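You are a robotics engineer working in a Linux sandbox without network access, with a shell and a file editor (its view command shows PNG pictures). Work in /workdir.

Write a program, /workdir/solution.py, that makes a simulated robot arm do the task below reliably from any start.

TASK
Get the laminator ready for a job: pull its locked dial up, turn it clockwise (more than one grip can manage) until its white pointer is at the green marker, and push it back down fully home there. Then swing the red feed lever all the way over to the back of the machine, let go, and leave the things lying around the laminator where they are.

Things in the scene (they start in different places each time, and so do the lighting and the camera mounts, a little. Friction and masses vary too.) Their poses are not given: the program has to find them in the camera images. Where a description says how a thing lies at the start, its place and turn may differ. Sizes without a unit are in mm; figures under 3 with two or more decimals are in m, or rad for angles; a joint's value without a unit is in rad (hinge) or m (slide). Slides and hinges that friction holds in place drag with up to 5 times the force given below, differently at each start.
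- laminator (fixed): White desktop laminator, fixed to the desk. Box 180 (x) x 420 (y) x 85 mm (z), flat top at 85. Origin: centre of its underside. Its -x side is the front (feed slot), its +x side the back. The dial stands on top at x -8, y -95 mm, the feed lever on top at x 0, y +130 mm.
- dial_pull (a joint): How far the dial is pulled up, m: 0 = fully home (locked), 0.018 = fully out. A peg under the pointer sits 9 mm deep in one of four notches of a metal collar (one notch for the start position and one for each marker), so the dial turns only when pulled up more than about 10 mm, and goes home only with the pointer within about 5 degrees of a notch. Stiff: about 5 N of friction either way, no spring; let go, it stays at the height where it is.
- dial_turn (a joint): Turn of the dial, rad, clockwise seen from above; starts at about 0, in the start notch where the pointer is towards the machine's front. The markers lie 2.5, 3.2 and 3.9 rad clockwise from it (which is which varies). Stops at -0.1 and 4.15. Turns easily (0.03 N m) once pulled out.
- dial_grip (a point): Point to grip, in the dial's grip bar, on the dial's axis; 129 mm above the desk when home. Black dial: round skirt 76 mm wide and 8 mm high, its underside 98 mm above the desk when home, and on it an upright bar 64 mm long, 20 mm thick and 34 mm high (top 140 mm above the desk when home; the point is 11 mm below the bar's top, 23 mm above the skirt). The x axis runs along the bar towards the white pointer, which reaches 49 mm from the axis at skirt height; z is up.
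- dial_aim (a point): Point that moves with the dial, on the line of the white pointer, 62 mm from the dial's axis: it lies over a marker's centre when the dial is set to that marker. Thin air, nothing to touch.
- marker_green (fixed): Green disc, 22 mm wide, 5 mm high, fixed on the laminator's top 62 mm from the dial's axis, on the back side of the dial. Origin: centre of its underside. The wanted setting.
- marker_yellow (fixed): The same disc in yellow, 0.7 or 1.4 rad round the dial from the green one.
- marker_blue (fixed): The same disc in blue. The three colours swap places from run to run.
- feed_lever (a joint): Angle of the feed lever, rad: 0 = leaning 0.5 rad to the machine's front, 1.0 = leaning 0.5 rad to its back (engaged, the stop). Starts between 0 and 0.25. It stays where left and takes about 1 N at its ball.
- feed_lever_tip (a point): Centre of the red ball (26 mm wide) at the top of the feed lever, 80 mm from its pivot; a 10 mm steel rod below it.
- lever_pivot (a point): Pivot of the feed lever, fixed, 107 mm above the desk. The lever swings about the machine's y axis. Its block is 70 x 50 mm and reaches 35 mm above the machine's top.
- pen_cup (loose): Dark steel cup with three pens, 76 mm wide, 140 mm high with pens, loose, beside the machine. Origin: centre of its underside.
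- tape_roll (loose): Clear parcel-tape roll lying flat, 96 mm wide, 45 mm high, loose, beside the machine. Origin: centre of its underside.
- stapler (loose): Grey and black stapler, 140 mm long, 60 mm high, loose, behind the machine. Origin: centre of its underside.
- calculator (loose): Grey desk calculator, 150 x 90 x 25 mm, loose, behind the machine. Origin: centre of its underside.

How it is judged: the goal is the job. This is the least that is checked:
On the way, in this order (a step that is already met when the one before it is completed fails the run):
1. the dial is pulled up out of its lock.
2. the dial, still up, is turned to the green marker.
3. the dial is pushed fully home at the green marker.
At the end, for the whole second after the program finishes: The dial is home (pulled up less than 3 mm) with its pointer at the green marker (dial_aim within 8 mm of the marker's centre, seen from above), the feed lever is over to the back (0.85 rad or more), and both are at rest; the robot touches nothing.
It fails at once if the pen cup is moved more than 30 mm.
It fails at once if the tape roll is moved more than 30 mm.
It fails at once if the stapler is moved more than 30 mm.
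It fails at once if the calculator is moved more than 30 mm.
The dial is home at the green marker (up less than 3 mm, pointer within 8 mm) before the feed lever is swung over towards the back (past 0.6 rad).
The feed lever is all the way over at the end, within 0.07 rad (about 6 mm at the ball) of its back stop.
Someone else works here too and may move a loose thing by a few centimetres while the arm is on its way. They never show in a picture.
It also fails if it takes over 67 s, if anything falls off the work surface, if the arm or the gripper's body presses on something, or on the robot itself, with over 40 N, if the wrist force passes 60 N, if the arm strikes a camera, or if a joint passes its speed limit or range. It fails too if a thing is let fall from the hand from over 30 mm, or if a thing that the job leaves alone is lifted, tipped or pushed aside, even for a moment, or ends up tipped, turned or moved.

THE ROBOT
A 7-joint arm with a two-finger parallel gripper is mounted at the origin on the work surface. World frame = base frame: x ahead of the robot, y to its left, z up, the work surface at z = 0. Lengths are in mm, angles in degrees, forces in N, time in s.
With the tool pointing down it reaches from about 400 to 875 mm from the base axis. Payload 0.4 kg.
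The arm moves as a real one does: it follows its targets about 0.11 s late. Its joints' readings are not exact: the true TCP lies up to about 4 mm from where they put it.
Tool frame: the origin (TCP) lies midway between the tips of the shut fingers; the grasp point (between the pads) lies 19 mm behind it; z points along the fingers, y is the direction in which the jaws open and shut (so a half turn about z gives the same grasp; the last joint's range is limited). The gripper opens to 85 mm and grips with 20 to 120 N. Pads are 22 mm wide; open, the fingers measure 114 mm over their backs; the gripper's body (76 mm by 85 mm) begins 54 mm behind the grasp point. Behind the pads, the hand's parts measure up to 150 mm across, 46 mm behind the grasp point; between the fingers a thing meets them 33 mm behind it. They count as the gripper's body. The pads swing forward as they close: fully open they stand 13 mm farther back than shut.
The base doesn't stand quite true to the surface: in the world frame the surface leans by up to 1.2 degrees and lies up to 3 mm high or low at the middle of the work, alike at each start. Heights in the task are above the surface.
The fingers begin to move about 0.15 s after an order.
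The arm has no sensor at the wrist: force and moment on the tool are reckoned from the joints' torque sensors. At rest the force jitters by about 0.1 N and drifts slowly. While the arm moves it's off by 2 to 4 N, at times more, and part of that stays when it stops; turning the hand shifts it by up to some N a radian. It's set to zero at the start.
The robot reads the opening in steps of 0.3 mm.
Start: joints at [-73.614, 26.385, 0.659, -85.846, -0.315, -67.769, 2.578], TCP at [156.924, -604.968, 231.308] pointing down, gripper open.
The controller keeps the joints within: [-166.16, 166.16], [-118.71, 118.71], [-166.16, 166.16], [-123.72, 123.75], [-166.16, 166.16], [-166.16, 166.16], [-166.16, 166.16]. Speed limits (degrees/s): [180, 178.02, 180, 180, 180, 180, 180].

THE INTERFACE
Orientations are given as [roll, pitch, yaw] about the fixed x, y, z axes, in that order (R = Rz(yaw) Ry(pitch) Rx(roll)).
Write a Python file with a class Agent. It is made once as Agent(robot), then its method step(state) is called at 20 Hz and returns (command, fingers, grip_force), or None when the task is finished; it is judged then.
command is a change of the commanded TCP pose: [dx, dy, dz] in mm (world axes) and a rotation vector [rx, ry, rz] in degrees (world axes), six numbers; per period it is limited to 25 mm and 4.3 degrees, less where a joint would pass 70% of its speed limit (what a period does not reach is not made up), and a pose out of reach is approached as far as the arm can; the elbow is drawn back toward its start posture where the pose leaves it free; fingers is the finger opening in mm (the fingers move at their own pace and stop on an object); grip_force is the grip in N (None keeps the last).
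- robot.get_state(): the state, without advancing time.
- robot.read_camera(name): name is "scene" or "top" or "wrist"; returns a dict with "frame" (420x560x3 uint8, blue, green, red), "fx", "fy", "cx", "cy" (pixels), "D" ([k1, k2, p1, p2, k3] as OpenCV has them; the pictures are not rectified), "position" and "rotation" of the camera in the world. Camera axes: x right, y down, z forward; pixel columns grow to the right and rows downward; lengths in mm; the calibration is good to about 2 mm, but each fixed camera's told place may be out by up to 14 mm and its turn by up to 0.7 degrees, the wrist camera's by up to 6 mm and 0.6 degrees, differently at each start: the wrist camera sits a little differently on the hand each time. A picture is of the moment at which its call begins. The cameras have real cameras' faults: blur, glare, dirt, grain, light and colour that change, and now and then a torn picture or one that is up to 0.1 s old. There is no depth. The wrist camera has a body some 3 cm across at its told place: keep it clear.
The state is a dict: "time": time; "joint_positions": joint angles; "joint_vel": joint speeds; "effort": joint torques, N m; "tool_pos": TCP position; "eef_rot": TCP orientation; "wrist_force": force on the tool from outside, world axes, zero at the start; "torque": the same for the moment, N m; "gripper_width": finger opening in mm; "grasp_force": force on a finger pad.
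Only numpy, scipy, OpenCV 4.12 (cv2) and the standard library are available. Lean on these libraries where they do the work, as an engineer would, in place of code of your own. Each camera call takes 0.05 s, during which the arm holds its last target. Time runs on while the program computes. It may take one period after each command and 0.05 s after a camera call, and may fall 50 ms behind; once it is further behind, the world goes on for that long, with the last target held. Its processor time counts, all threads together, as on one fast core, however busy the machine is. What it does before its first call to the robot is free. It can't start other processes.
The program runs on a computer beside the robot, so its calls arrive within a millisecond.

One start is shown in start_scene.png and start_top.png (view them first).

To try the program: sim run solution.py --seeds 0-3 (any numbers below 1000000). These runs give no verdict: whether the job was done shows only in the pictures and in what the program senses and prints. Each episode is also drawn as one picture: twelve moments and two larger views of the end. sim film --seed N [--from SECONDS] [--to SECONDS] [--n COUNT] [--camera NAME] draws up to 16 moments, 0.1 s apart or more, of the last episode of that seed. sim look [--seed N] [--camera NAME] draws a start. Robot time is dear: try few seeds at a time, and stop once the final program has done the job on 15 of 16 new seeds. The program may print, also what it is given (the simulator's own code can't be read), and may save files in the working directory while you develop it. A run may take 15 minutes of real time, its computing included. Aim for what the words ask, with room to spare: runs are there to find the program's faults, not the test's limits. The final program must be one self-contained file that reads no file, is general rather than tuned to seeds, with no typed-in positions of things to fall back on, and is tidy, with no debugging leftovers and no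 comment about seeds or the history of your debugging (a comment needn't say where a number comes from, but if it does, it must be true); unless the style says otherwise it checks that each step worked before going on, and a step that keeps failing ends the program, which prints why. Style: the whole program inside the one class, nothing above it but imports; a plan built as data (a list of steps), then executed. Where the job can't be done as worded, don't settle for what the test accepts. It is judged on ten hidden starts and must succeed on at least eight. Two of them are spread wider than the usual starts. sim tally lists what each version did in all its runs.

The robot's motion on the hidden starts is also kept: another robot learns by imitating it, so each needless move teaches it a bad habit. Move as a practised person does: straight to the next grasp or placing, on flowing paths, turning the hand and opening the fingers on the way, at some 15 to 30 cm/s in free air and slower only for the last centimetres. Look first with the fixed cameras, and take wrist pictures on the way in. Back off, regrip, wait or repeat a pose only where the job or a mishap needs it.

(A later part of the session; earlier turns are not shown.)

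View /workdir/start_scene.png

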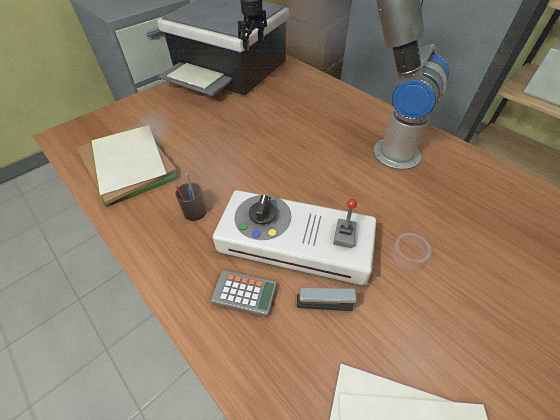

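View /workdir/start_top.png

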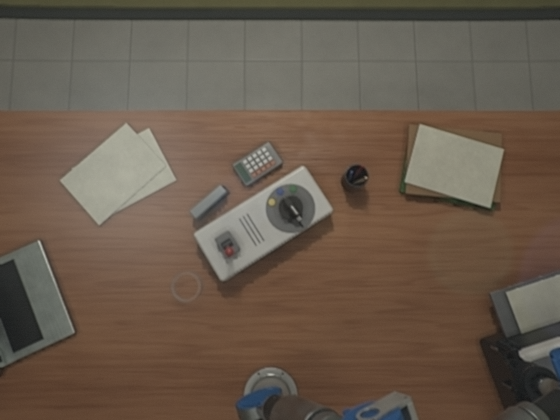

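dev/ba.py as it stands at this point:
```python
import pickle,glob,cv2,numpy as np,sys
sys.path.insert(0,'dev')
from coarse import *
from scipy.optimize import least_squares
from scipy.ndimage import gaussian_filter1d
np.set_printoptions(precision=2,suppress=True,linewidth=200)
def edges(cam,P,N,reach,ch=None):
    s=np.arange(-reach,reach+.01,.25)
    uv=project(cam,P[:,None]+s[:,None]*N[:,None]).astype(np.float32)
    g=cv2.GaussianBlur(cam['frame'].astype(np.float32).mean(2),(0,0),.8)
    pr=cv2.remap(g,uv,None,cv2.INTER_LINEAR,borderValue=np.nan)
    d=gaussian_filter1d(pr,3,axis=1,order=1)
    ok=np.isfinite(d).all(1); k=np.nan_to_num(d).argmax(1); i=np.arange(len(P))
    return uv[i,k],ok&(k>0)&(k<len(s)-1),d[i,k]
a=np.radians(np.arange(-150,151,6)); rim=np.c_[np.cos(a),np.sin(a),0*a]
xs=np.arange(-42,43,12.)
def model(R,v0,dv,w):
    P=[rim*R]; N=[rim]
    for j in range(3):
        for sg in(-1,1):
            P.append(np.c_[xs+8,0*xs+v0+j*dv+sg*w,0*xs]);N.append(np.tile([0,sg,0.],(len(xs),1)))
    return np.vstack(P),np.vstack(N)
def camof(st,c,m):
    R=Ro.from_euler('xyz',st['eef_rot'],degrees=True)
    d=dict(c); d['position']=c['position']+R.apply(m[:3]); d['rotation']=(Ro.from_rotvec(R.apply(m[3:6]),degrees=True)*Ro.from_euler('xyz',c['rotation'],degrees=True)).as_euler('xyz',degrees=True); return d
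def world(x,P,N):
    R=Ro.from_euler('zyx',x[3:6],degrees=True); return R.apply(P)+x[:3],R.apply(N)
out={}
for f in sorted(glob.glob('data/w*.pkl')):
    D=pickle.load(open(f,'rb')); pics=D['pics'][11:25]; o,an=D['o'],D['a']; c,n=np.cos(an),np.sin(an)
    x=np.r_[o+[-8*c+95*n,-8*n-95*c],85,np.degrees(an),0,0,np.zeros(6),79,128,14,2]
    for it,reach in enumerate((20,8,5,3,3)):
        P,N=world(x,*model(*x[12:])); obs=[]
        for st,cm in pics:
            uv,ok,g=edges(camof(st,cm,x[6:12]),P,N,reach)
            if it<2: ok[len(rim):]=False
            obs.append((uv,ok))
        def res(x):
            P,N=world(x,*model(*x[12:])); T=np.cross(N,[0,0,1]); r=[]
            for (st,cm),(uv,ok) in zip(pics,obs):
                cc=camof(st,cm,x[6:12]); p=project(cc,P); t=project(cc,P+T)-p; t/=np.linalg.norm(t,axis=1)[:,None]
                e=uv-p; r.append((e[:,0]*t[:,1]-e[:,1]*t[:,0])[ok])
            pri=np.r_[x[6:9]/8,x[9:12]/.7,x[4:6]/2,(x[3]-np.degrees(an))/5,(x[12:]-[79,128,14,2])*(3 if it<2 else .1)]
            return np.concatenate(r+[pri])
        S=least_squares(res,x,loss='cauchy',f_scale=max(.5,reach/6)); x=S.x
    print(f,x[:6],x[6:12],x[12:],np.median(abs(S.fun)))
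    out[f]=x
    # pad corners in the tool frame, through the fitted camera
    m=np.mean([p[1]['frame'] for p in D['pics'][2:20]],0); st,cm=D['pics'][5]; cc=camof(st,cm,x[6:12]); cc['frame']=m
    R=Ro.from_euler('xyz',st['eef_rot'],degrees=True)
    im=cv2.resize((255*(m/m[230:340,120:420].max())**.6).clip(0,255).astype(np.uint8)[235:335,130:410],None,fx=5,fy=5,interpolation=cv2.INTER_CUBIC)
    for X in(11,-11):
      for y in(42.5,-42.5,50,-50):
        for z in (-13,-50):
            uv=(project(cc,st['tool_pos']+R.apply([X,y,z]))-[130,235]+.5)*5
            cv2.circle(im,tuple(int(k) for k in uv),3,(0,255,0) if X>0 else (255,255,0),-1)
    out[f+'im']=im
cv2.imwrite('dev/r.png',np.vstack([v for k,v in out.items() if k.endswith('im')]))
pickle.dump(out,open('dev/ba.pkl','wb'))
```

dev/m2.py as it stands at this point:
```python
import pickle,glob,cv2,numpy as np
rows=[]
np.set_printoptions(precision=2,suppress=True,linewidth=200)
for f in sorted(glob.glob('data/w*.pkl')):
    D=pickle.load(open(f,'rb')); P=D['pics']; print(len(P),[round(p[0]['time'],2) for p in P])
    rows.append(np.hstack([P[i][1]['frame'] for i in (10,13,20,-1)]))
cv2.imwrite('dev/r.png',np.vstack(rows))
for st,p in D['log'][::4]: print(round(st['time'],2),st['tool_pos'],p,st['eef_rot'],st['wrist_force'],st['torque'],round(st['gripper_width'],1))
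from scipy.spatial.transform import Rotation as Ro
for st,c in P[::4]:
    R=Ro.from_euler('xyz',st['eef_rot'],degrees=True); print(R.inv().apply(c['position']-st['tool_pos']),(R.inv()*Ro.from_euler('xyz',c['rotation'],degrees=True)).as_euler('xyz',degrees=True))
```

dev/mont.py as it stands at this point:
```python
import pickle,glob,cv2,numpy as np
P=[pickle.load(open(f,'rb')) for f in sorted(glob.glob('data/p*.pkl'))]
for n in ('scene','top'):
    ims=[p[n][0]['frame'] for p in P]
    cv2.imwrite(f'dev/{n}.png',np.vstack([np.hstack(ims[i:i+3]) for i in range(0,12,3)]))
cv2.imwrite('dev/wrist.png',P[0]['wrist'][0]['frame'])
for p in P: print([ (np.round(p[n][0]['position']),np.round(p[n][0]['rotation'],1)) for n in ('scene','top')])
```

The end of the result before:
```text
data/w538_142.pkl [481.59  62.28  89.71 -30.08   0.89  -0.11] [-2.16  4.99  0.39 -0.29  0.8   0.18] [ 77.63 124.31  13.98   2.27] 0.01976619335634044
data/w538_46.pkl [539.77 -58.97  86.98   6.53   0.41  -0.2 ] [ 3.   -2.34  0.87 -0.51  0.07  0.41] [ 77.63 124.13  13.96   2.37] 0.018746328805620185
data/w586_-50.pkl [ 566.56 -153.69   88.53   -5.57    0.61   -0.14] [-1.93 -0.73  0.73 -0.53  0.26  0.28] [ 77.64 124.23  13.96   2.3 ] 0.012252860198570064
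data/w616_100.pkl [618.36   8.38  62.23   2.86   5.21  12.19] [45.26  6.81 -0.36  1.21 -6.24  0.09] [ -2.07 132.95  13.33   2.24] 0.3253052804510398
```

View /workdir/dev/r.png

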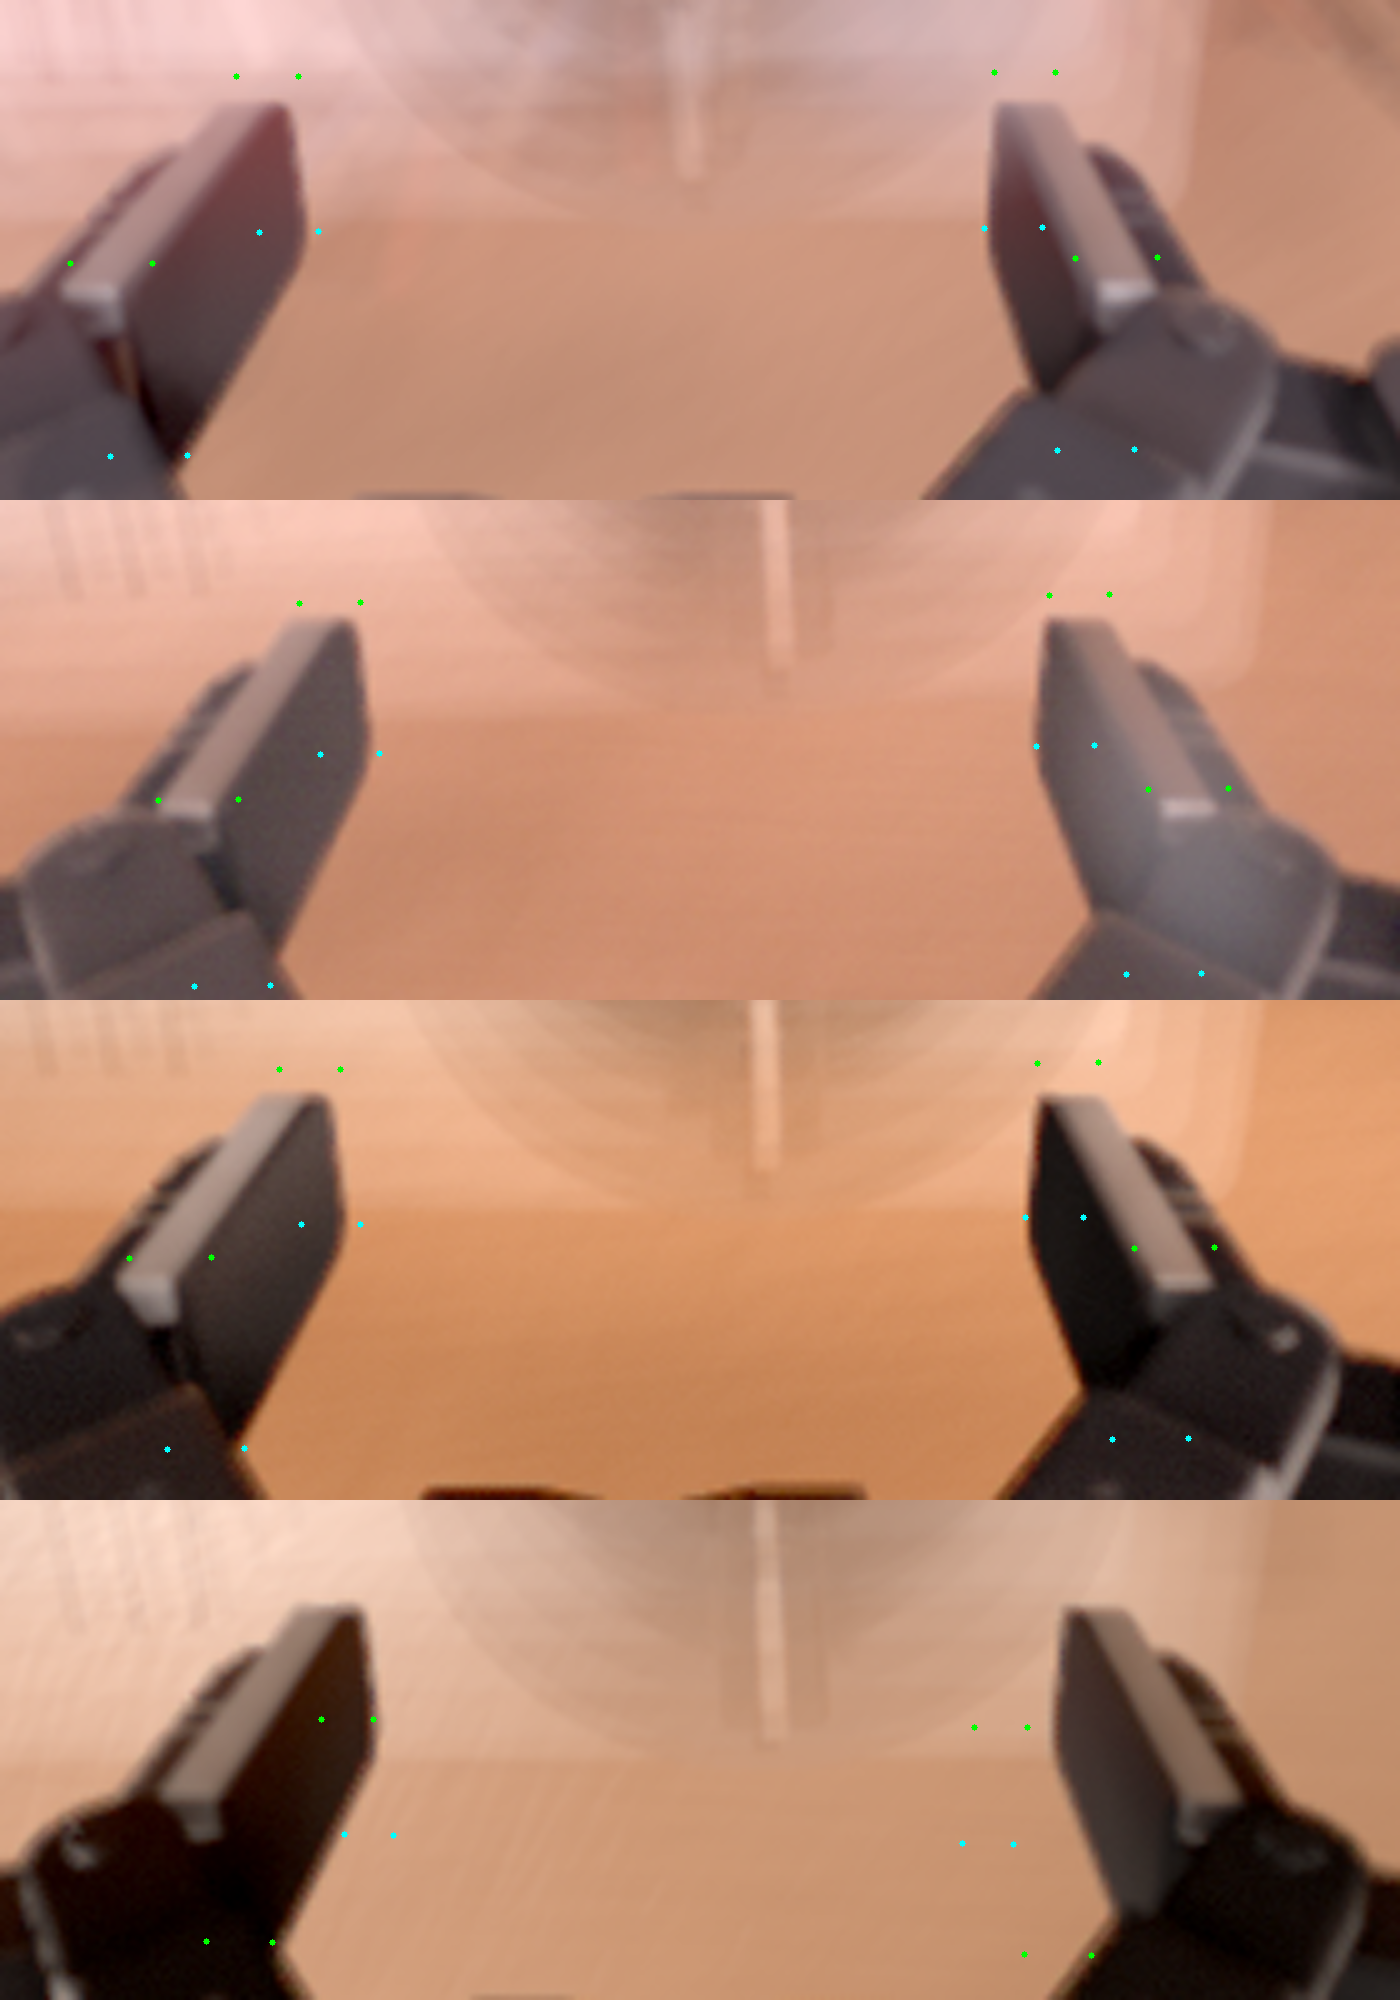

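```bash
cd /workdir; cat > solution.py <<'E'
import cv2
import numpy as np
from scipy.ndimage import gaussian_filter1d
from scipy.optimize import least_squares
from scipy.spatial.transform import Rotation


class Agent:
    """Sets the laminator's dial to the green marker, then swings its feed lever back.

    Units are mm, rad, N and s. The machine frame has its origin on the dial's axis at desk
    height, x towards the machine's back and y towards the lever. The hand always points down.
    """

    class Failed(Exception):
        """A step did not have its effect."""

    PERIOD = 0.05
    UP = np.array([0.0, 0.0, 1.0])

    # The machine, in the machine frame.
    CENTRE = np.array([8.0, 95.0, 0.0])
    TOP = 85.5
    DISC_RADIUS = 78.0
    VENTS = (125.0, 139.0, 153.0)
    NOTCHES = np.array([2.5, 3.2, 3.9])
    BAR_TOP, BAR_WIDTH, DIAL_TRAVEL = 140.0, 20.0, 18.0
    PIVOT = np.array([8.0, 225.0, 107.0])
    LEVER_LENGTH, LEVER_STOP, BALL_WIDTH = 80.0, 1.0, 26.0

    # The hand.
    OPEN = 85.0
    PAD_DEPTH = 23.0
    WRIST_LIMIT = np.radians(156.0)

    def __init__(self, robot):
        self.robot = robot
        self.yaws = np.radians(np.arange(-180, 180, 5))
        self.templates = [self.plan_view(yaw) for yaw in self.yaws]
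        self.top_outline = self.outline_of_top()
        self.pad_outline = self.outline_of_pads()
        self.origin = self.heading = None
        self.sightings, self.pad_fits = [], []
        self.greenness = np.zeros(3)
        self.fingers, self.grip_force = self.OPEN, 40.0
        self.program = self.execute()

    # ---------------------------------------------------------------- cameras

    def picture(self, name):
        pic = dict(self.robot.read_camera(name))
        pic["axes"] = Rotation.from_euler("xyz", pic["rotation"], degrees=True).as_matrix()
        pic["grey"] = np.log(cv2.GaussianBlur(
            pic["frame"].astype(np.float32) @ np.float32([1, 1, 1]), (0, 0), 0.8) / 3 + 12)
        return pic

    @staticmethod
    def project(pic, points):
        """Pixel coordinates of world points, lens distortion included."""
        p = (points - pic["position"]) @ pic["axes"]
        x, y = p[..., 0] / p[..., 2], p[..., 1] / p[..., 2]
        k1, k2, p1, p2, k3 = pic["D"]
        r = x * x + y * y
        radial = 1 + r * (k1 + r * (k2 + r * k3))
        u = x * radial + 2 * p1 * x * y + p2 * (r + 2 * x * x)
        v = y * radial + 2 * p2 * x * y + p1 * (r + 2 * y * y)
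        return np.stack([pic["fx"] * u + pic["cx"], pic["fy"] * v + pic["cy"]], -1)

    def sample(self, pic, layer, points):
        """Values of an image layer at a 2-D array of world points."""
        pixels = self.project(pic, points).astype(np.float32)
        return cv2.remap(pic[layer], pixels, None, cv2.INTER_LINEAR,
                         borderMode=cv2.BORDER_REPLICATE).astype(np.float32)

    @staticmethod
    def about_z(angle):
        return Rotation.from_rotvec([0, 0, angle]).as_matrix()

    @staticmethod
    def grid(xs, ys, zs):
        return np.stack(np.meshgrid(xs, ys, zs), -1).reshape(-1, 3).astype(float)

    def plan_view(self, yaw):
        """Zero-mean brightness template of the machine from above, 6 mm to a pixel."""
        cells = np.arange(-40, 41) * 6
        x, y, _ = (self.grid(cells, cells, 0) @ self.about_z(yaw)).T
        from_dial = np.hypot(x + self.CENTRE[0], y + self.CENTRE[1])
        view = np.where((abs(x) < 90) & (abs(y) < 210), 1.0, 0.25)
        view[from_dial < self.DISC_RADIUS] = 0.45
        view[from_dial < 38] = 0.1
        view[(abs(x) < 35) & (abs(y - 130) < 25)] = 0.35
        used = (abs(x) < 110) & (abs(y) < 230)
        view = (view - view[used].mean()) * used
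        return (view / np.linalg.norm(view)).reshape(81, 81).astype(np.float32)

    def outline_of_top(self):
        """Points, dark-to-bright normals and tangents of the grey disc's rim and the vents."""
        angles = np.radians(np.arange(-150, 151, 6))
        rim = np.c_[np.cos(angles), np.sin(angles), 0 * angles]
        points, normals = [rim * self.DISC_RADIUS], [rim]
        for side in (-1, 1):
            points.append(self.grid(self.CENTRE[0] + np.linspace(-42, 42, 6),
                                    np.add(self.VENTS, 2.2 * side), 0))
            normals.append(np.tile([0, side, 0], (18, 1)))
        points, normals = np.vstack(points) + self.TOP * self.UP, np.vstack(normals)
        return points, normals, np.cross(normals, self.UP)

    def outline_of_pads(self):
        """The same for the open pads as the wrist camera sees them, in the tool frame."""
        tip, inner = -16.5, 42.7
        rows = []
        for side in (-1, 1):
            rows += [([x, side * inner, tip], [0, -side, 0], [1, 0, 0])
                     for x in np.linspace(-8, 8, 8)]
            rows += [([-10.5, side * inner, tip - d], [0, -side, 0], [0, 0, 1])
                     for d in np.linspace(3, 22, 8)]
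            rows += [([10.5, side * (inner + d), tip], [1, 0, 0], [0, 1, 0])
                     for d in np.linspace(1.5, 5.5, 6)]
        return tuple(np.array(column, float) for column in zip(*rows))

    def fit_outline(self, pic, outline, origin, axes, shifts):
        """Fits an outline, believed at (origin, axes), to the picture's edges.

        Takes the best of the trial shifts, then refines shift and turn about z by least
        squares. Returns both in the outline's frame, and the share of points on an edge.
        """
        points, normals, tangents = outline

        def place(local, pose):
            return origin + (local @ self.about_z(pose[3]).T + pose[:3]) @ axes.T

        def shade(offset):
            return self.sample(pic, "grey", origin + (points + offset + shifts[:, None]) @ axes.T)

        contrast = np.clip(shade(2 * normals) - shade(-2 * normals), -0.3, 0.3)
        pose = np.r_[shifts[contrast.sum(1).argmax()], 0.0]
        for reach in (5.0, 2.5):
            steps = np.linspace(-reach, reach, int(8 * reach) + 1)
            lines = place(points[:, None] + steps[:, None] * normals[:, None], pose)
            slope = gaussian_filter1d(self.sample(pic, "grey", lines), 2, order=1)
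            best = np.arange(len(points)), slope.argmax(1)
            edges, clear = self.project(pic, lines[best]), slope[best] > 0.004

            def misses(trial):
                at, ahead = self.project(pic, place(np.stack([points, points + tangents]), trial))
                along, off = ahead - at, edges - at
                across = off[:, 0] * along[:, 1] - off[:, 1] * along[:, 0]
                return clear * across / np.linalg.norm(along, axis=1)

            pose = least_squares(misses, pose, loss="cauchy", f_scale=reach / 5,
                                 x_scale=[1, 1, 1, 0.01], ftol=1e-4, max_nfev=12).x
        return pose, np.mean(clear & (abs(misses(pose)) < 0.8))

    def to_world(self, local):
        return self.origin + local @ self.about_z(self.heading).T

    def hand_axes(self, state):
        return Rotation.from_euler("xyz", state["eef_rot"], degrees=True).as_matrix()

    def wrist_picture(self):
        """A wrist picture whose pose is corrected by where the open pads appear in it."""
        state = self.robot.get_state()
        pic = self.picture("wrist")
        tcp, axes = state["tool_pos"], self.hand_axes(state)
        if state["gripper_width"] > self.OPEN - 1 and len(self.pad_fits) < 5:
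            span = np.arange(-9, 10, 1.5)
            pose, quality = self.fit_outline(pic, self.pad_outline, tcp, axes,
                                             self.grid(span, span, (-4, 0, 4)))
            if quality > 0.7:
                self.pad_fits.append(pose)
        if self.pad_fits:
            pose = np.median(self.pad_fits, axis=0)
            undo = axes @ self.about_z(-pose[3]) @ axes.T
            pic["position"] = tcp + undo @ (pic["position"] - tcp - axes @ pose[:3])
            pic["axes"] = undo @ pic["axes"]
        return pic

    def match_machine(self, pic):
        """Best plan-view match over the desk: score, origin and heading."""
        xs, ys = np.arange(100, 1150, 6), np.arange(-700, 700, 6)
        desk = self.grid(xs, ys, self.TOP).reshape(len(ys), len(xs), 3)
        whiteness = np.log(self.sample(pic, "frame", desk).min(2) + 20)
        peaks = [cv2.minMaxLoc(cv2.matchTemplate(whiteness, template, cv2.TM_CCORR))
                 for template in self.templates]
        best = np.argmax([peak[1] for peak in peaks])
        _, score, _, (column, row) = peaks[best]
        centre = np.array([xs[column + 40], ys[row + 40], 0.0])
        return score, centre - self.about_z(self.yaws[best]) @ self.CENTRE, self.yaws[best]

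    def sight_machine(self, pic):
        """Refines the machine's pose and the markers' colours from one wrist picture."""
        axes = self.about_z(self.heading)
        span = np.arange(-39, 40, 3) if len(self.sightings) < 2 else np.arange(-15, 16, 3)
        pose, quality = self.fit_outline(pic, self.top_outline, self.origin, axes,
                                         self.grid(span, span, 0))
        if quality < 0.7:
            return
        self.origin, self.heading = self.origin + axes @ pose[:3], self.heading + pose[3]
        markers = 62 * np.c_[-np.cos(self.NOTCHES), np.sin(self.NOTCHES), np.zeros(3)]
        patch = self.grid((-5, 0, 5), (-5, 0, 5), 90)
        blue, green, red = np.log(
            self.sample(pic, "frame", self.to_world(markers[:, None] + patch)).mean(1) + 5).T
        self.greenness += green - (red + blue) / 2 - (red - green) / 2
        self.sightings.append(np.r_[self.origin, self.heading])
        *origin, self.heading = np.median(self.sightings[-5:], axis=0)
        self.origin = np.array(origin)
E
cat > dev/off.py <<'E'
import pickle,glob,sys,time,numpy as np,cv2
sys.path.insert(0,'.')
cv2.setNumThreads(1)
from solution import Agent
np.set_printoptions(precision=2,suppress=True,linewidth=200)
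class R:
    def get_state(s): return s.st
    def read_camera(s,n): return s.c
Agent.execute=lambda s:None
B=pickle.load(open('dev/ba.pkl','rb'))
for f in sorted(glob.glob('data/w*.pkl')):
    D=pickle.load(open(f,'rb')); r=R(); A=Agent(r); r.c=D['top']
    t=time.time();sc,A.origin,A.heading=A.match_machine(A.picture('top'));print(f,sc,A.origin,time.time()-t,B[f][:12])
    fo=A.fit_outline
    def ff(pic,o,*a):
        p,q=fo(pic,o,*a); print('   ','pad' if o is A.pad_outline else 'top',p[:3],round(np.degrees(p[3]),2),round(q,2),end=''); return p,q
    A.fit_outline=ff
    for r.st,r.c in D['pics'][8:25]:
        t=time.time();n=len(A.sightings);A.sight_machine(A.wrist_picture()); 
        print(' |',round(r.st['time'],2),A.sightings[-1]*[1,1,1,57.3] if len(A.sightings)>n else None,round(time.time()-t,3))
    print(A.greenness/len(A.sightings))
print('start frames')
for f in sorted(glob.glob('data/p*.pkl')):
    D=pickle.load(open(f,'rb')); r=R(); A=Agent(r); r.st=D['state']; fo=A.fit_outline; A.fit_outline=ff
    for r.c in D['wrist']: A.wrist_picture()
    print()
E
OMP_NUM_THREADS=1 python3 dev/off.py
```

```text
data/w538_142.pkl 19.09191131591797 [483.57  67.73   0.  ] 0.07378864288330078 [481.59  62.28  89.71 -30.08   0.89  -0.11  -2.16   4.99   0.39  -0.29   0.8    0.18]
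    pad [-0.48 -5.51 -2.75] -0.2 0.77    top [-0.91 -2.69  2.65] -1.88 0.78 | 2.25 [481.44  65.86   2.65 -31.89] 0.098
    pad [-0.42 -5.03 -2.54] 0.2 0.68    top [-0.54  0.1  -1.67] 1.07 0.91 | 2.5 [481.04  66.23   0.98 -30.82] 0.069
    pad [-0.92 -5.14 -1.84] 0.05 0.84    top [-0.42 -0.68 -0.39] 0.68 0.99 | 2.75 [480.52  65.68   1.43 -30.67] 0.037
    pad [-0.14 -5.43 -0.97] -0.59 0.84    top [-0.44 -1.03  0.31] 0.03 1.0 | 3.0 [480.13  65.19   1.73 -30.79] 0.038
    pad [-0.71 -5.12 -1.73] 0.26 0.7    top [-0.13 -1.32  0.45] 0.24 1.0 | 3.25 [479.99  64.7    2.03 -30.57] 0.035
    pad [-0.92 -5.11 -1.96] 0.36 0.73    top [ 0.33 -1.42  0.6 ] 0.03 1.0 | 3.6 [480.08  64.29   2.34 -30.76] 0.037
    top [ 0.47 -0.88  0.7 ] -0.01 1.0 | 3.8 [480.08  64.2    2.44 -30.77] 0.015
    top [ 0.56 -0.5   0.32] -0.2 1.0 | 4.0 [480.31  63.98   2.35 -30.96] 0.014
    top [ 0.65 -0.31  0.22] -0.24 1.0 | 4.2 [480.48  63.69   2.55 -31.01] 0.014
    top [ 0.96 -0.33  0.23] -0.3 1.0 | 4.4 [480.74  63.42   2.58 -31.06] 0.014
    top [ 0.86 -0.29  0.08] -0.09 1.0 | 4.65 [480.9   63.29   2.51 -31.05] 0.014
    top [ 0.58 -0.12 -0.02] 0.04 1.0 | 4.9 [480.92  63.29   2.5  -30.97] 0.014
    top [ 0.12 -0.12 -0.04] -0.0 1.0 | 5.6 [480.78  63.26   2.47 -31.01] 0.015
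    top [-0.23 -0.5  -0.22] 0.42 1.0 | 6.15 [480.32  62.98   2.3  -30.59] 0.015
    top [-0.28 -1.36  0.09] 0.93 1.0 | 6.7 [479.84  62.27   2.58 -30.08] 0.017
    top [ 0.24 -1.98  0.29] 1.15 0.99 | 7.25 [479.97  61.44   2.79 -29.81] 0.02
    top [ 1.17 -1.86  0.26] 0.63 1.0 | 7.8 [480.39  60.79   2.76 -29.97] 0.019
[ 0.24 -0.43  0.06]
data/w538_46.pkl 19.009525299072266 [538.31 -45.34   0.  ] 0.04591631889343262 [539.77 -58.97  86.98   6.53   0.41  -0.2    3.    -2.34   0.87  -0.51   0.07   0.41]
    pad [-4.44  1.25  0.75] 0.15 0.84    top [ 1.44 -9.5   1.94] 2.27 0.9 | 2.25 [540.58 -54.67   1.94   7.27] 0.046
    pad [-4.96  1.41  1.37] 0.2 0.89    top [ 0.36 -0.51  0.03] 0.29 0.98 | 2.5 [541.   -55.13   1.97   7.57] 0.043
    pad [-4.99  1.3   1.23] -0.22 0.95    top [ 0.09 -1.11  0.09] -0.08 1.0 | 2.75 [541.01 -55.99   2.04   7.34] 0.027
    pad [-5.03  1.31  1.33] -0.05 0.91    top [-0.31 -1.54 -0.02] -0.24 1.0 | 3.0 [540.89 -56.7    1.94   7.1 ] 0.026
    pad [-4.89  1.27  1.35] -0.13 0.89    top [-0.48 -1.71  0.11] -0.15 1.0 | 3.25 [540.68 -57.31   2.06   7.16] 0.027
    top [-0.59 -1.55  0.05] -0.37 1.0 | 3.6 [540.5  -57.6    2.02   6.91] 0.014
    top [-0.52 -0.93  0.39] -0.63 1.0 | 3.8 [540.49 -57.69   2.41   6.53] 0.012
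    top [-0.24 -0.5   0.27] -0.46 1.0 | 4.0 [540.5  -57.84   2.31   6.65] 0.012
    top [ 0.08 -0.39  0.32] -0.4 1.0 | 4.2 [540.63 -57.98   2.38   6.51] 0.012
    top [ 0.15 -0.44  0.16] -0.11 1.0 | 4.4 [540.69 -58.11   2.47   6.54] 0.012
    top [ 0.21 -0.37  0.18] 0.08 1.0 | 4.65 [540.75 -58.18   2.56   6.62] 0.012
    top [ 0.11 -0.23  0.13] 0.05 1.0 | 4.9 [540.76 -58.19   2.54   6.58] 0.011
    top [ 0.09 -0.19  0.01] 0.03 1.0 | 5.6 [540.8  -58.28   2.47   6.62] 0.012
    top [ 0.14 -0.67 -0.04] 0.26 0.87 | 6.15 [540.96 -58.83   2.43   6.84] 0.013
    top [-0.05 -1.38 -0.27] 0.04 0.97 | 6.7 [540.87 -59.57   2.2    6.66] 0.015
    top [-0.63 -1.77 -0.47] 0.17 1.0 | 7.25 [540.38 -60.11   2.     6.78] 0.014
    top [-1.2  -1.33 -0.36] -0.12 0.84 | 7.8 [539.76 -60.29   2.07   6.53] 0.015
[-0.02  0.59 -0.2 ]
data/w586_-50.pkl 22.247146606445312 [ 569.75 -145.94    0.  ] 0.0583338737487793 [ 566.56 -153.69   88.53   -5.57    0.61   -0.14   -1.93   -0.73    0.73   -0.53    0.26    0.28]
    pad [ 0.15 -0.47 -1.31] 0.51 0.77    top [-2.96 -3.04  1.58] 0.12 0.92 | 2.25 [ 566.54 -148.71    1.58   -4.89] 0.043
    pad [-0.01 -0.63 -1.27] 0.26 0.82    top [ 0.55 -1.01 -0.25] 0.11 0.97 | 2.5 [ 567.   -149.76    1.33   -4.78] 0.058
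    pad [ 0.31 -0.51 -1.26] 0.52 0.84    top [-0.1  -1.09 -0.33] 0.12 1.0 | 2.75 [ 566.58 -150.31    1.12   -4.71] 0.055
    pad [ 0.16 -0.66 -1.32] 0.13 0.8    top [ 0.08 -1.6  -0.2 ] -0.06 1.0 | 3.0 [ 566.53 -151.36    1.12   -4.83] 0.096
    pad [-0.06 -0.62 -1.27] 0.1 0.86    top [-0.02 -2.05  0.07] -0.2 1.0 | 3.25 [ 566.36 -152.07    1.3    -5.  ] 0.038
    top [-0.14 -2.13  0.18] -0.61 1.0 | 3.6 [ 566.22 -152.43    1.48   -5.44] 0.015
    top [-0.2  -1.13  0.1 ] -0.5 1.0 | 3.8 [ 566.23 -152.47    1.4    -5.34] 0.014
    top [-0.02 -0.48  0.03] -0.47 1.0 | 4.0 [ 566.31 -152.55    1.33   -5.47] 0.013
    top [ 0.24 -0.34  0.13] -0.15 1.0 | 4.2 [ 566.52 -152.79    1.46   -5.49] 0.013
    top [ 0.35 -0.47  0.26] -0.09 1.0 | 4.4 [ 566.61 -152.97    1.66   -5.53] 0.013
    top [ 0.43 -0.44  0.25] -0.06 0.99 | 4.65 [ 566.69 -153.03    1.71   -5.53] 0.015
    top [ 0.21 -0.22  0.2 ] -0.07 0.99 | 4.9 [ 566.7  -153.03    1.66   -5.56] 0.014
    top [ 0.12 -0.07  0.01] -0.05 0.99 | 5.6 [ 566.72 -153.06    1.67   -5.58] 0.014
    top [ 0.25 -0.23 -0.19] 0.45 0.84 | 6.15 [ 566.92 -153.28    1.47   -5.08] 0.016
    top [ 0.4  -0.53 -0.04] 0.48 0.95 | 6.7 [ 567.05 -153.6     1.62   -5.05] 0.016
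    top [ 0.4  -0.88 -0.34] 0.35 1.0 | 7.25 [ 567.03 -153.97    1.32   -5.18] 0.015
    top [-0.01 -1.   -0.62] 0.16 0.86 | 7.8 [ 566.81 -154.28    1.     -5.02] 0.019
[ 0.87  0.24 -0.13]
data/w616_100.pkl 17.678695678710938 [616.31   2.66   0.  ] 0.0478825569152832 [618.36   8.38  62.23   2.86   5.21  12.19  45.26   6.81  -0.36   1.21  -6.24   0.09]
    pad [-1.61  2.7  -1.56] 0.32 0.84    top [-15.18  -1.18  -2.41] 2.16 0.77 | 2.25 [601.29   0.16  -2.41   7.16] 0.057
    pad [-1.51  2.82 -1.74] 0.32 0.86    top [ 0.37 -1.19  0.12] -1.08 0.95 | 2.5 [601.8   -0.98  -2.28   6.08] 0.05
    pad [-1.44  2.91 -1.72] 0.62 0.73    top [ 0.16 -1.75  0.55] -0.92 1.0 | 2.75 [601.9   -2.12  -1.79   5.7 ] 0.032
    pad [-1.64  2.93 -1.57] 0.45 0.84    top [-0.05 -2.33  1.47] -0.29 1.0 | 3.0 [602.    -3.3   -0.81   5.79] 0.034
    pad [-1.57  2.86 -1.56] 0.26 0.84    top [-0.01 -2.5   1.67] -0.4 1.0 | 3.25 [602.11  -4.04  -0.37   5.53] 0.033
    top [ 0.03 -2.39  1.86] -0.38 1.0 | 3.6 [602.18  -4.5    0.07   5.41] 0.014
    top [ 0.02 -1.18  0.9 ] -0.31 1.0 | 3.8 [602.14  -4.47   0.09   5.39] 0.016
    top [-0.1  -0.36  0.41] -0.21 1.0 | 4.0 [602.04  -4.41   0.03   5.32] 0.013
    top [-0.02  0.08  0.2 ] -0.18 1.0 | 4.2 [602.08  -4.33   0.24   5.23] 0.015
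    top [-0.02  0.15  0.27] -0.15 1.0 | 4.4 [602.07  -4.26   0.33   5.24] 0.012
    top [0.02 0.19 0.22] 0.06 0.99 | 4.65 [602.08  -4.22   0.31   5.38] 0.015
    top [0.06 0.13 0.09] 0.02 0.99 | 4.9 [602.13  -4.2    0.33   5.34] 0.016
    top [-0.01 -0.02 -0.07] 0.04 0.99 | 5.6 [602.07  -4.28   0.25   5.37] 0.012
    top [-0.26 -0.16 -0.03] -0.61 0.84 | 6.15 [601.84  -4.45   0.28   4.74] 0.015
    top [-0.62 -0.26 -0.39] -0.23 0.93 | 6.7 [601.48  -4.58  -0.07   5.11] 0.011
    top [-1.23  0.11 -0.18] -0.64 1.0 | 7.25 [600.83  -4.28   0.1    4.71] 0.017
    top [-1.35  0.54  0.16] -0.49 0.85 | 7.8 [600.44  -3.86   0.41   4.62] 0.016
[ 0.44 -0.14  0.11]
start frames
    pad [-1.15 -0.1  -1.1 ] 0.16 0.82    pad [-1.36 -0.16 -1.13] -0.03 0.86
    pad [-6.46  0.71  2.27] 0.39 0.98    pad [-6.49  0.72  2.27] 0.41 0.95
    pad [-4.64 -3.96  0.44] -0.16 0.73    pad [-4.64 -4.01  0.46] -0.25 0.77
    pad [-4.79  1.48 -1.03] -0.55 0.95    pad [-4.81  1.49 -0.99] -0.56 0.89
    pad [-0.94 -0.01  5.63] -0.25 0.82    pad [-0.97 -0.    5.68] -0.26 0.82
    pad [2.36 1.1  3.76] 0.33 0.8    pad [2.39 1.11 3.61] 0.23 0.8
    pad [-1.62 -1.8  -0.14] 0.14 0.82    pad [-1.63 -1.85 -0.02] 0.12 0.8
    pad [-2.17  1.79 -2.85] -0.23 0.75    pad [-2.16  1.78 -2.82] -0.19 0.7
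    pad [-1.95  2.16 -0.03] -0.01 0.98    pad [-1.93  2.16  0.01] 0.03 0.95
    pad [-5.34 -3.57  3.1 ] 0.22 0.7    pad [-5.45 -3.75  3.21] 0.25 0.8
    pad [-6.26  1.78  2.04] 0.23 0.75    pad [-6.32  1.77  1.99] 0.22 0.77
    pad [-3.1  -1.89 -0.15] 0.51 0.73    pad [-3.14 -1.92 -0.06] 0.43 0.73
```

```bash
cd /workdir; cp solution.py dev/vision_part.py; python3 - <<'E'
s=open('solution.py').read()
s=s.replace('''        self.fingers, self.grip_force = self.OPEN, 40.0
        self.program = self.execute()
''','''        self.fingers, self.grip_force = self.OPEN, 40.0
        self.state = self.pose = None
        self.velocity = np.zeros(4)
        self.elapsed = self.PERIOD
        self.tare = np.zeros(3)
        self.lever = 0.125
        self.program = self.execute([self.survey, self.reach_dial, self.grip_dial, self.pull,
            self.turn, self.regrip, self.turn, self.push, self.reach_lever, self.swing, self.leave])

    def step(self, state):
        if self.pose is None:
            self.pose = np.r_[state["tool_pos"], np.radians(state["eef_rot"][2])]
        self.state = state
        return next(self.program, None)

    def execute(self, plan):
        for action in plan:
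            self.phase = action.__name__
            try:
                yield from action() or ()
            except self.Failed as why:
                print(self.phase, why)
                return
''').replace("quality > 0.7","quality > 0.6").replace("np.arange(-9, 10, 1.5)","np.arange(-10, 11, 2)")
s+='''
    def sight_lever(self, pic):
        """The lever's angle: where on its arc the picture is reddest. None if not in view."""
        angles = np.arange(-0.2, 1.2, 0.01)
        ring = np.linspace(0, 2 * np.pi, 12, endpoint=False)
        centres = self.to_world(self.ball(angles))
        sight = centres - pic["position"]
        sight /= np.linalg.norm(sight, axis=1)[:, None]
        across = np.cross(sight, pic["axes"][:, 1])
        across /= np.linalg.norm(across, axis=1)[:, None]
        spokes = (across[:, None] * np.cos(ring)[:, None]
                  + np.cross(sight, across)[:, None] * np.sin(ring)[:, None])
        disc = centres[:, None] + np.hstack([spokes * radius for radius in (5, 9, 12, 14)])
        blue, green, red = np.log(self.sample(pic, "frame", disc) + 8).transpose(2, 0, 1)
        redness = (red - green - np.maximum(green - blue, 0)).mean(1)
        best = gaussian_filter1d(redness, 3).argmax()
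        if redness[best] - np.percentile(redness, 25) > 0.2:
            return angles[best]
        return None

    def ball(self, angle):
        """The ball's centre in the machine frame."""
        lean = np.asarray(angle) - self.LEVER_STOP / 2
        return self.PIVOT + self.LEVER_LENGTH * np.stack([np.sin(lean), 0 * lean, np.cos(lean)], -1)

    # ---------------------------------------------------------------- motion

    def steer(self, goal, speed=(250, 170, 1.4), accel=(600, 400, 4.0)):
        """One period towards goal (x, y, z, yaw).

        Level travel, height and yaw each keep their own speed and acceleration limit, so the
        goal may change on the way without a stop.
        """
        dt = float(np.clip(self.state["time"] - self.commanded_at, self.PERIOD, 2 * self.PERIOD))
        change = np.zeros(4)
        for part, top, rate, most in zip((slice(0, 2), slice(2, 3), slice(3, 4)),
                                         speed, accel, (20.0, 14.0, 0.074)):
            error = goal[part] - self.pose[part]
            distance = np.linalg.norm(error)
            pace = min(top, np.sqrt(1.5 * rate * distance), distance / 0.1)
            wanted = error * pace / max(distance, 1e-9)
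            self.velocity[part] += self.capped(wanted - self.velocity[part], rate * dt)
            change[part] = self.capped(self.velocity[part] * dt, most)
        return self.send(change)

    def send(self, change):
        self.pose = self.pose + change
        self.commanded_at = self.state["time"]
        return [*change[:3], 0.0, 0.0, np.degrees(change[3])], self.fingers, self.grip_force

    @staticmethod
    def capped(vector, most):
        return vector * min(1.0, most / max(np.linalg.norm(vector), 1e-9))

    def force(self):
        return self.state["wrist_force"] - self.tare

    def height(self):
        return self.state["tool_pos"][2]

    def comply(self, z, yaw, climb=30.0):
        """One period towards a height and yaw, giving way to sideways force from the dial."""
        side = self.force()[:2]
        give = self.capped(0.03 * (side - self.capped(side, 3.0)), 1.0)
        return self.steer(np.r_[self.pose[:2] + give, z, yaw], speed=(20, climb, 1.4))

    def look_now(self):
        pic = self.wrist_picture()
        self.state = self.robot.get_state()
        return pic

    # ---------------------------------------------------------------- steps

    def survey(self):
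        self.commanded_at = self.state["time"]
        self.look_now()
        matches = [self.match_machine(self.picture(name)) for name in ("scene", "top")]
        _, self.origin, self.heading = matches[1]

    def reach_dial(self):
        looked = -1.0
        while True:
            now = self.state["time"]
            grasp = self.origin + (self.BAR_TOP - self.PAD_DEPTH) * self.UP
            away = np.linalg.norm(grasp[:2] - self.pose[:2])
            above = self.pose[2] - grasp[2]
            if away < 120 and above > 20 and now - looked > 0.19:
                looked = now
                self.sight_machine(self.look_now())
            goal = np.r_[grasp, self.heading]
            if away > 60 or not self.sightings:
                goal[2] = 230
            elif away > 4 or len(self.sightings) < 4:
                goal[2] += 45
            elif above < 50:
                self.fingers = 46.0
            if goal[2] == grasp[2] and above < 2 and away < 1:
                break
            yield self.steer(goal, speed=(280 if away > 160 else 200, 150, 0.7), accel=(600, 300, 2.0))
        self.goal = goal
        self.setting = self.NOTCHES[self.greenness.argmax()]
        self.turned = 0.0

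    def close(self, width, force):
        self.tare = self.state["wrist_force"]
        self.fingers, self.grip_force = 0.0, force
        began = self.state["time"]
        while self.state["time"] - began < 1.2:
            yield self.comply(self.goal[2], self.goal[3])
            if self.state["grasp_force"] > 0.6 * force and abs(self.state["gripper_width"] - width) < 3:
                return
        raise self.Failed(f"the fingers closed to {self.state['gripper_width']:.1f} mm")

    def grip_dial(self):
        yield from self.close(self.BAR_WIDTH, 60.0)
        self.home = self.height()

    def pull(self):
        while self.force()[2] > -36 and self.pose[2] < self.home + 24:
            yield self.comply(self.home + 25, self.pose[3], climb=15)
        self.goal[2] = self.home + 17
        for _ in range(8):
            yield self.comply(self.goal[2], self.pose[3])

    def turn(self):
        left = self.setting - self.turned
        room = self.WRIST_LIMIT - np.radians(self.state["joint_positions"][6])
        stroke = left if left < room else min(room, left / 2)
        self.goal[3] -= stroke
        self.turned += stroke
        while abs(self.pose[3] - self.goal[3]) > 0.005:
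            yield self.comply(self.goal[2], self.goal[3])

    def regrip(self):
        if self.setting - self.turned < 0.01:
            return
        self.fingers = self.OPEN
        self.goal[:2] = self.pose[:2]
        while self.state["gripper_width"] < 35:
            yield self.steer(self.goal)
        self.goal[3] += np.pi
        while abs(self.pose[3] - self.goal[3]) > 0.02:
            if abs(self.pose[3] - self.goal[3]) < 0.45:
                self.fingers = 46.0
            yield self.steer(self.goal)
        yield from self.close(self.BAR_WIDTH, 60.0)

    def push(self):
        while self.force()[2] < 36 and self.pose[2] > self.home - 7:
            yield self.comply(self.home - 8, self.goal[3], climb=15)
        for _ in range(6):
            yield self.comply(self.home, self.goal[3])

    def reach_lever(self):
        self.fingers = 60.0
        self.goal[:2], self.goal[2] = self.pose[:2], self.home
        while self.state["gripper_width"] < 25:
            yield self.steer(self.goal)
        yaw = self.heading
        looked, angles = -1.0, []
        while True:
            now = self.state["time"]
            grasp = self.to_world(self.ball(self.lever)) - 14 * self.UP
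            away = np.linalg.norm(grasp[:2] - self.pose[:2])
            if away < 130 and len(angles) < 3 and now - looked > 0.19:
                looked = now
                angle = self.sight_lever(self.look_now())
                if angle is not None:
                    angles.append(angle)
                    self.lever = np.median(angles)
            goal = np.r_[grasp, yaw]
            if self.pose[2] < self.home + 25:
                goal[:2], goal[3] = self.pose[:2], self.pose[3]
            if away > 10 or abs(self.pose[3] - yaw) > 0.2:
                goal[2] += 50
            if np.linalg.norm(grasp - self.pose[:3]) < 2:
                break
            yield self.steer(goal, speed=(200, 170, 1.4))
        print("lever", angles)
        self.goal = goal
        yield from self.close(self.BALL_WIDTH, 20.0)

    def swing(self):
        offset = self.pose[:3] - self.to_world(self.ball(self.lever))
        angle = self.lever
        while angle < 1.1:
            angle += 0.04 if angle < 0.85 else 0.01
            goal = self.to_world(self.ball(angle)) + offset
            yield self.send(np.r_[goal - self.pose[:3], 0])
            if self.force() @ self.about_z(self.heading)[:, 0] < -20:
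                break

    def leave(self):
        self.fingers = 60.0
        goal = self.pose.copy()
        while self.state["gripper_width"] < 32:
            yield self.steer(goal)
        goal[2] += 70
        while goal[2] - self.pose[2] > 1:
            yield self.steer(goal)
        print("lever end", self.sight_lever(self.look_now()))
'''
open('solution.py','w').write(s)
E
cat > dev/tail.py <<'E'

import pickle
Base=Agent
class Agent(Base):
    def __init__(s,r):
        s.log=[];s.pics=[];s.phase='-';super().__init__(r)
    def picture(s,n):
        st=s.robot.get_state(); p=super().picture(n); s.pics.append((n,s.phase,st,{k:v for k,v in p.items() if k!='grey'})); return p
    def step(s,st):
        out=super().step(st); s.log.append((s.phase,st,s.pose.copy(),s.tare,out))
        if out is None:
            s.picture('wrist');s.picture('scene')
            tag='r%d_%d'%tuple(np.round(s.pics[1][3]['position'][:2]*10))
            print(tag,'origin',np.round(s.origin,1),'heading',round(np.degrees(s.heading),1),'green',np.round(s.greenness/max(1,len(s.sightings)),2),'n',len(s.sightings),'pads',len(s.pad_fits))
            pickle.dump(dict(log=s.log,pics=s.pics,origin=s.origin,heading=s.heading,sight=s.sightings,pads=s.pad_fits,home=getattr(s,'home',0),setting=getattr(s,'setting',0)),open(f'/workdir/data/{tag}.pkl','wb'))
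        return out
E
cat > dev/plot.py <<'E'
import pickle,sys,numpy as np
np.set_printoptions(precision=1,suppress=True,linewidth=220,floatmode='fixed')
D=pickle.load(open(f'data/{sys.argv[1]}.pkl','rb')); h=D['heading']; c,s=np.cos(h),np.sin(h); R=np.array([[c,-s,0],[s,c,0],[0,0,1]])
for i,(ph,st,p,tare,out) in enumerate(D['log']):
    if len(sys.argv)>2 and not any(k in ph for k in sys.argv[2].split(',')): continue
    if len(sys.argv)>3 and i%int(sys.argv[3]): continue
    print(f"{st['time']:.2f} {ph[:10]:10}",(st['tool_pos']-D['origin'])@R,(p[:3]-D['origin'])@R,f"y {st['eef_rot'][2]:.1f} {np.degrees(p[3]):.1f} F",(st['wrist_force']-tare)@R,'M',st['torque']*10,f"w {st['gripper_width']:.1f} g {st['grasp_force']:.0f} q7 {st['joint_positions'][6]:.0f}")
E
cat solution.py dev/tail.py > dev/run.py; sim run dev/run.py --seeds 13-14
```

```text
seed 13: ran (18.5 s)
  peaks (forces smoothed over 0.04 s; joint_speed as a share of its limit): {'wrist_N': 47.38, 'joint_speed': 0.44}
  printed:
    lever [np.float64(0.2700000000000004), np.float64(0.22000000000000036), np.float64(0.21000000000000035)]
    lever end 1.0200000000000011
    r9243_3619 origin [ 6.02e+02 -3.60e+00 -4.00e-01] heading 5.8 green [ 0.45 -0.14  0.11] n 6 pads 5
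seed 14: ran (21.6 s)
  peaks (forces smoothed over 0.04 s; joint_speed as a share of its limit): {'wrist_N': 35.56, 'joint_speed': 0.43}
  printed:
    lever [np.float64(0.18000000000000033), np.float64(0.20000000000000034), np.float64(0.17000000000000032)]
    lever end 1.000000000000001
    r9203_3509 origin [540.8 -57.5   2.6] heading 6.9 green [-0.02  0.58 -0.2 ] n 6 pads 5
seed 13 drawn, picture: /workdir/pics/film_18_13.png
seed 14 drawn, picture: /workdir/pics/film_18_14.png
2 run
```

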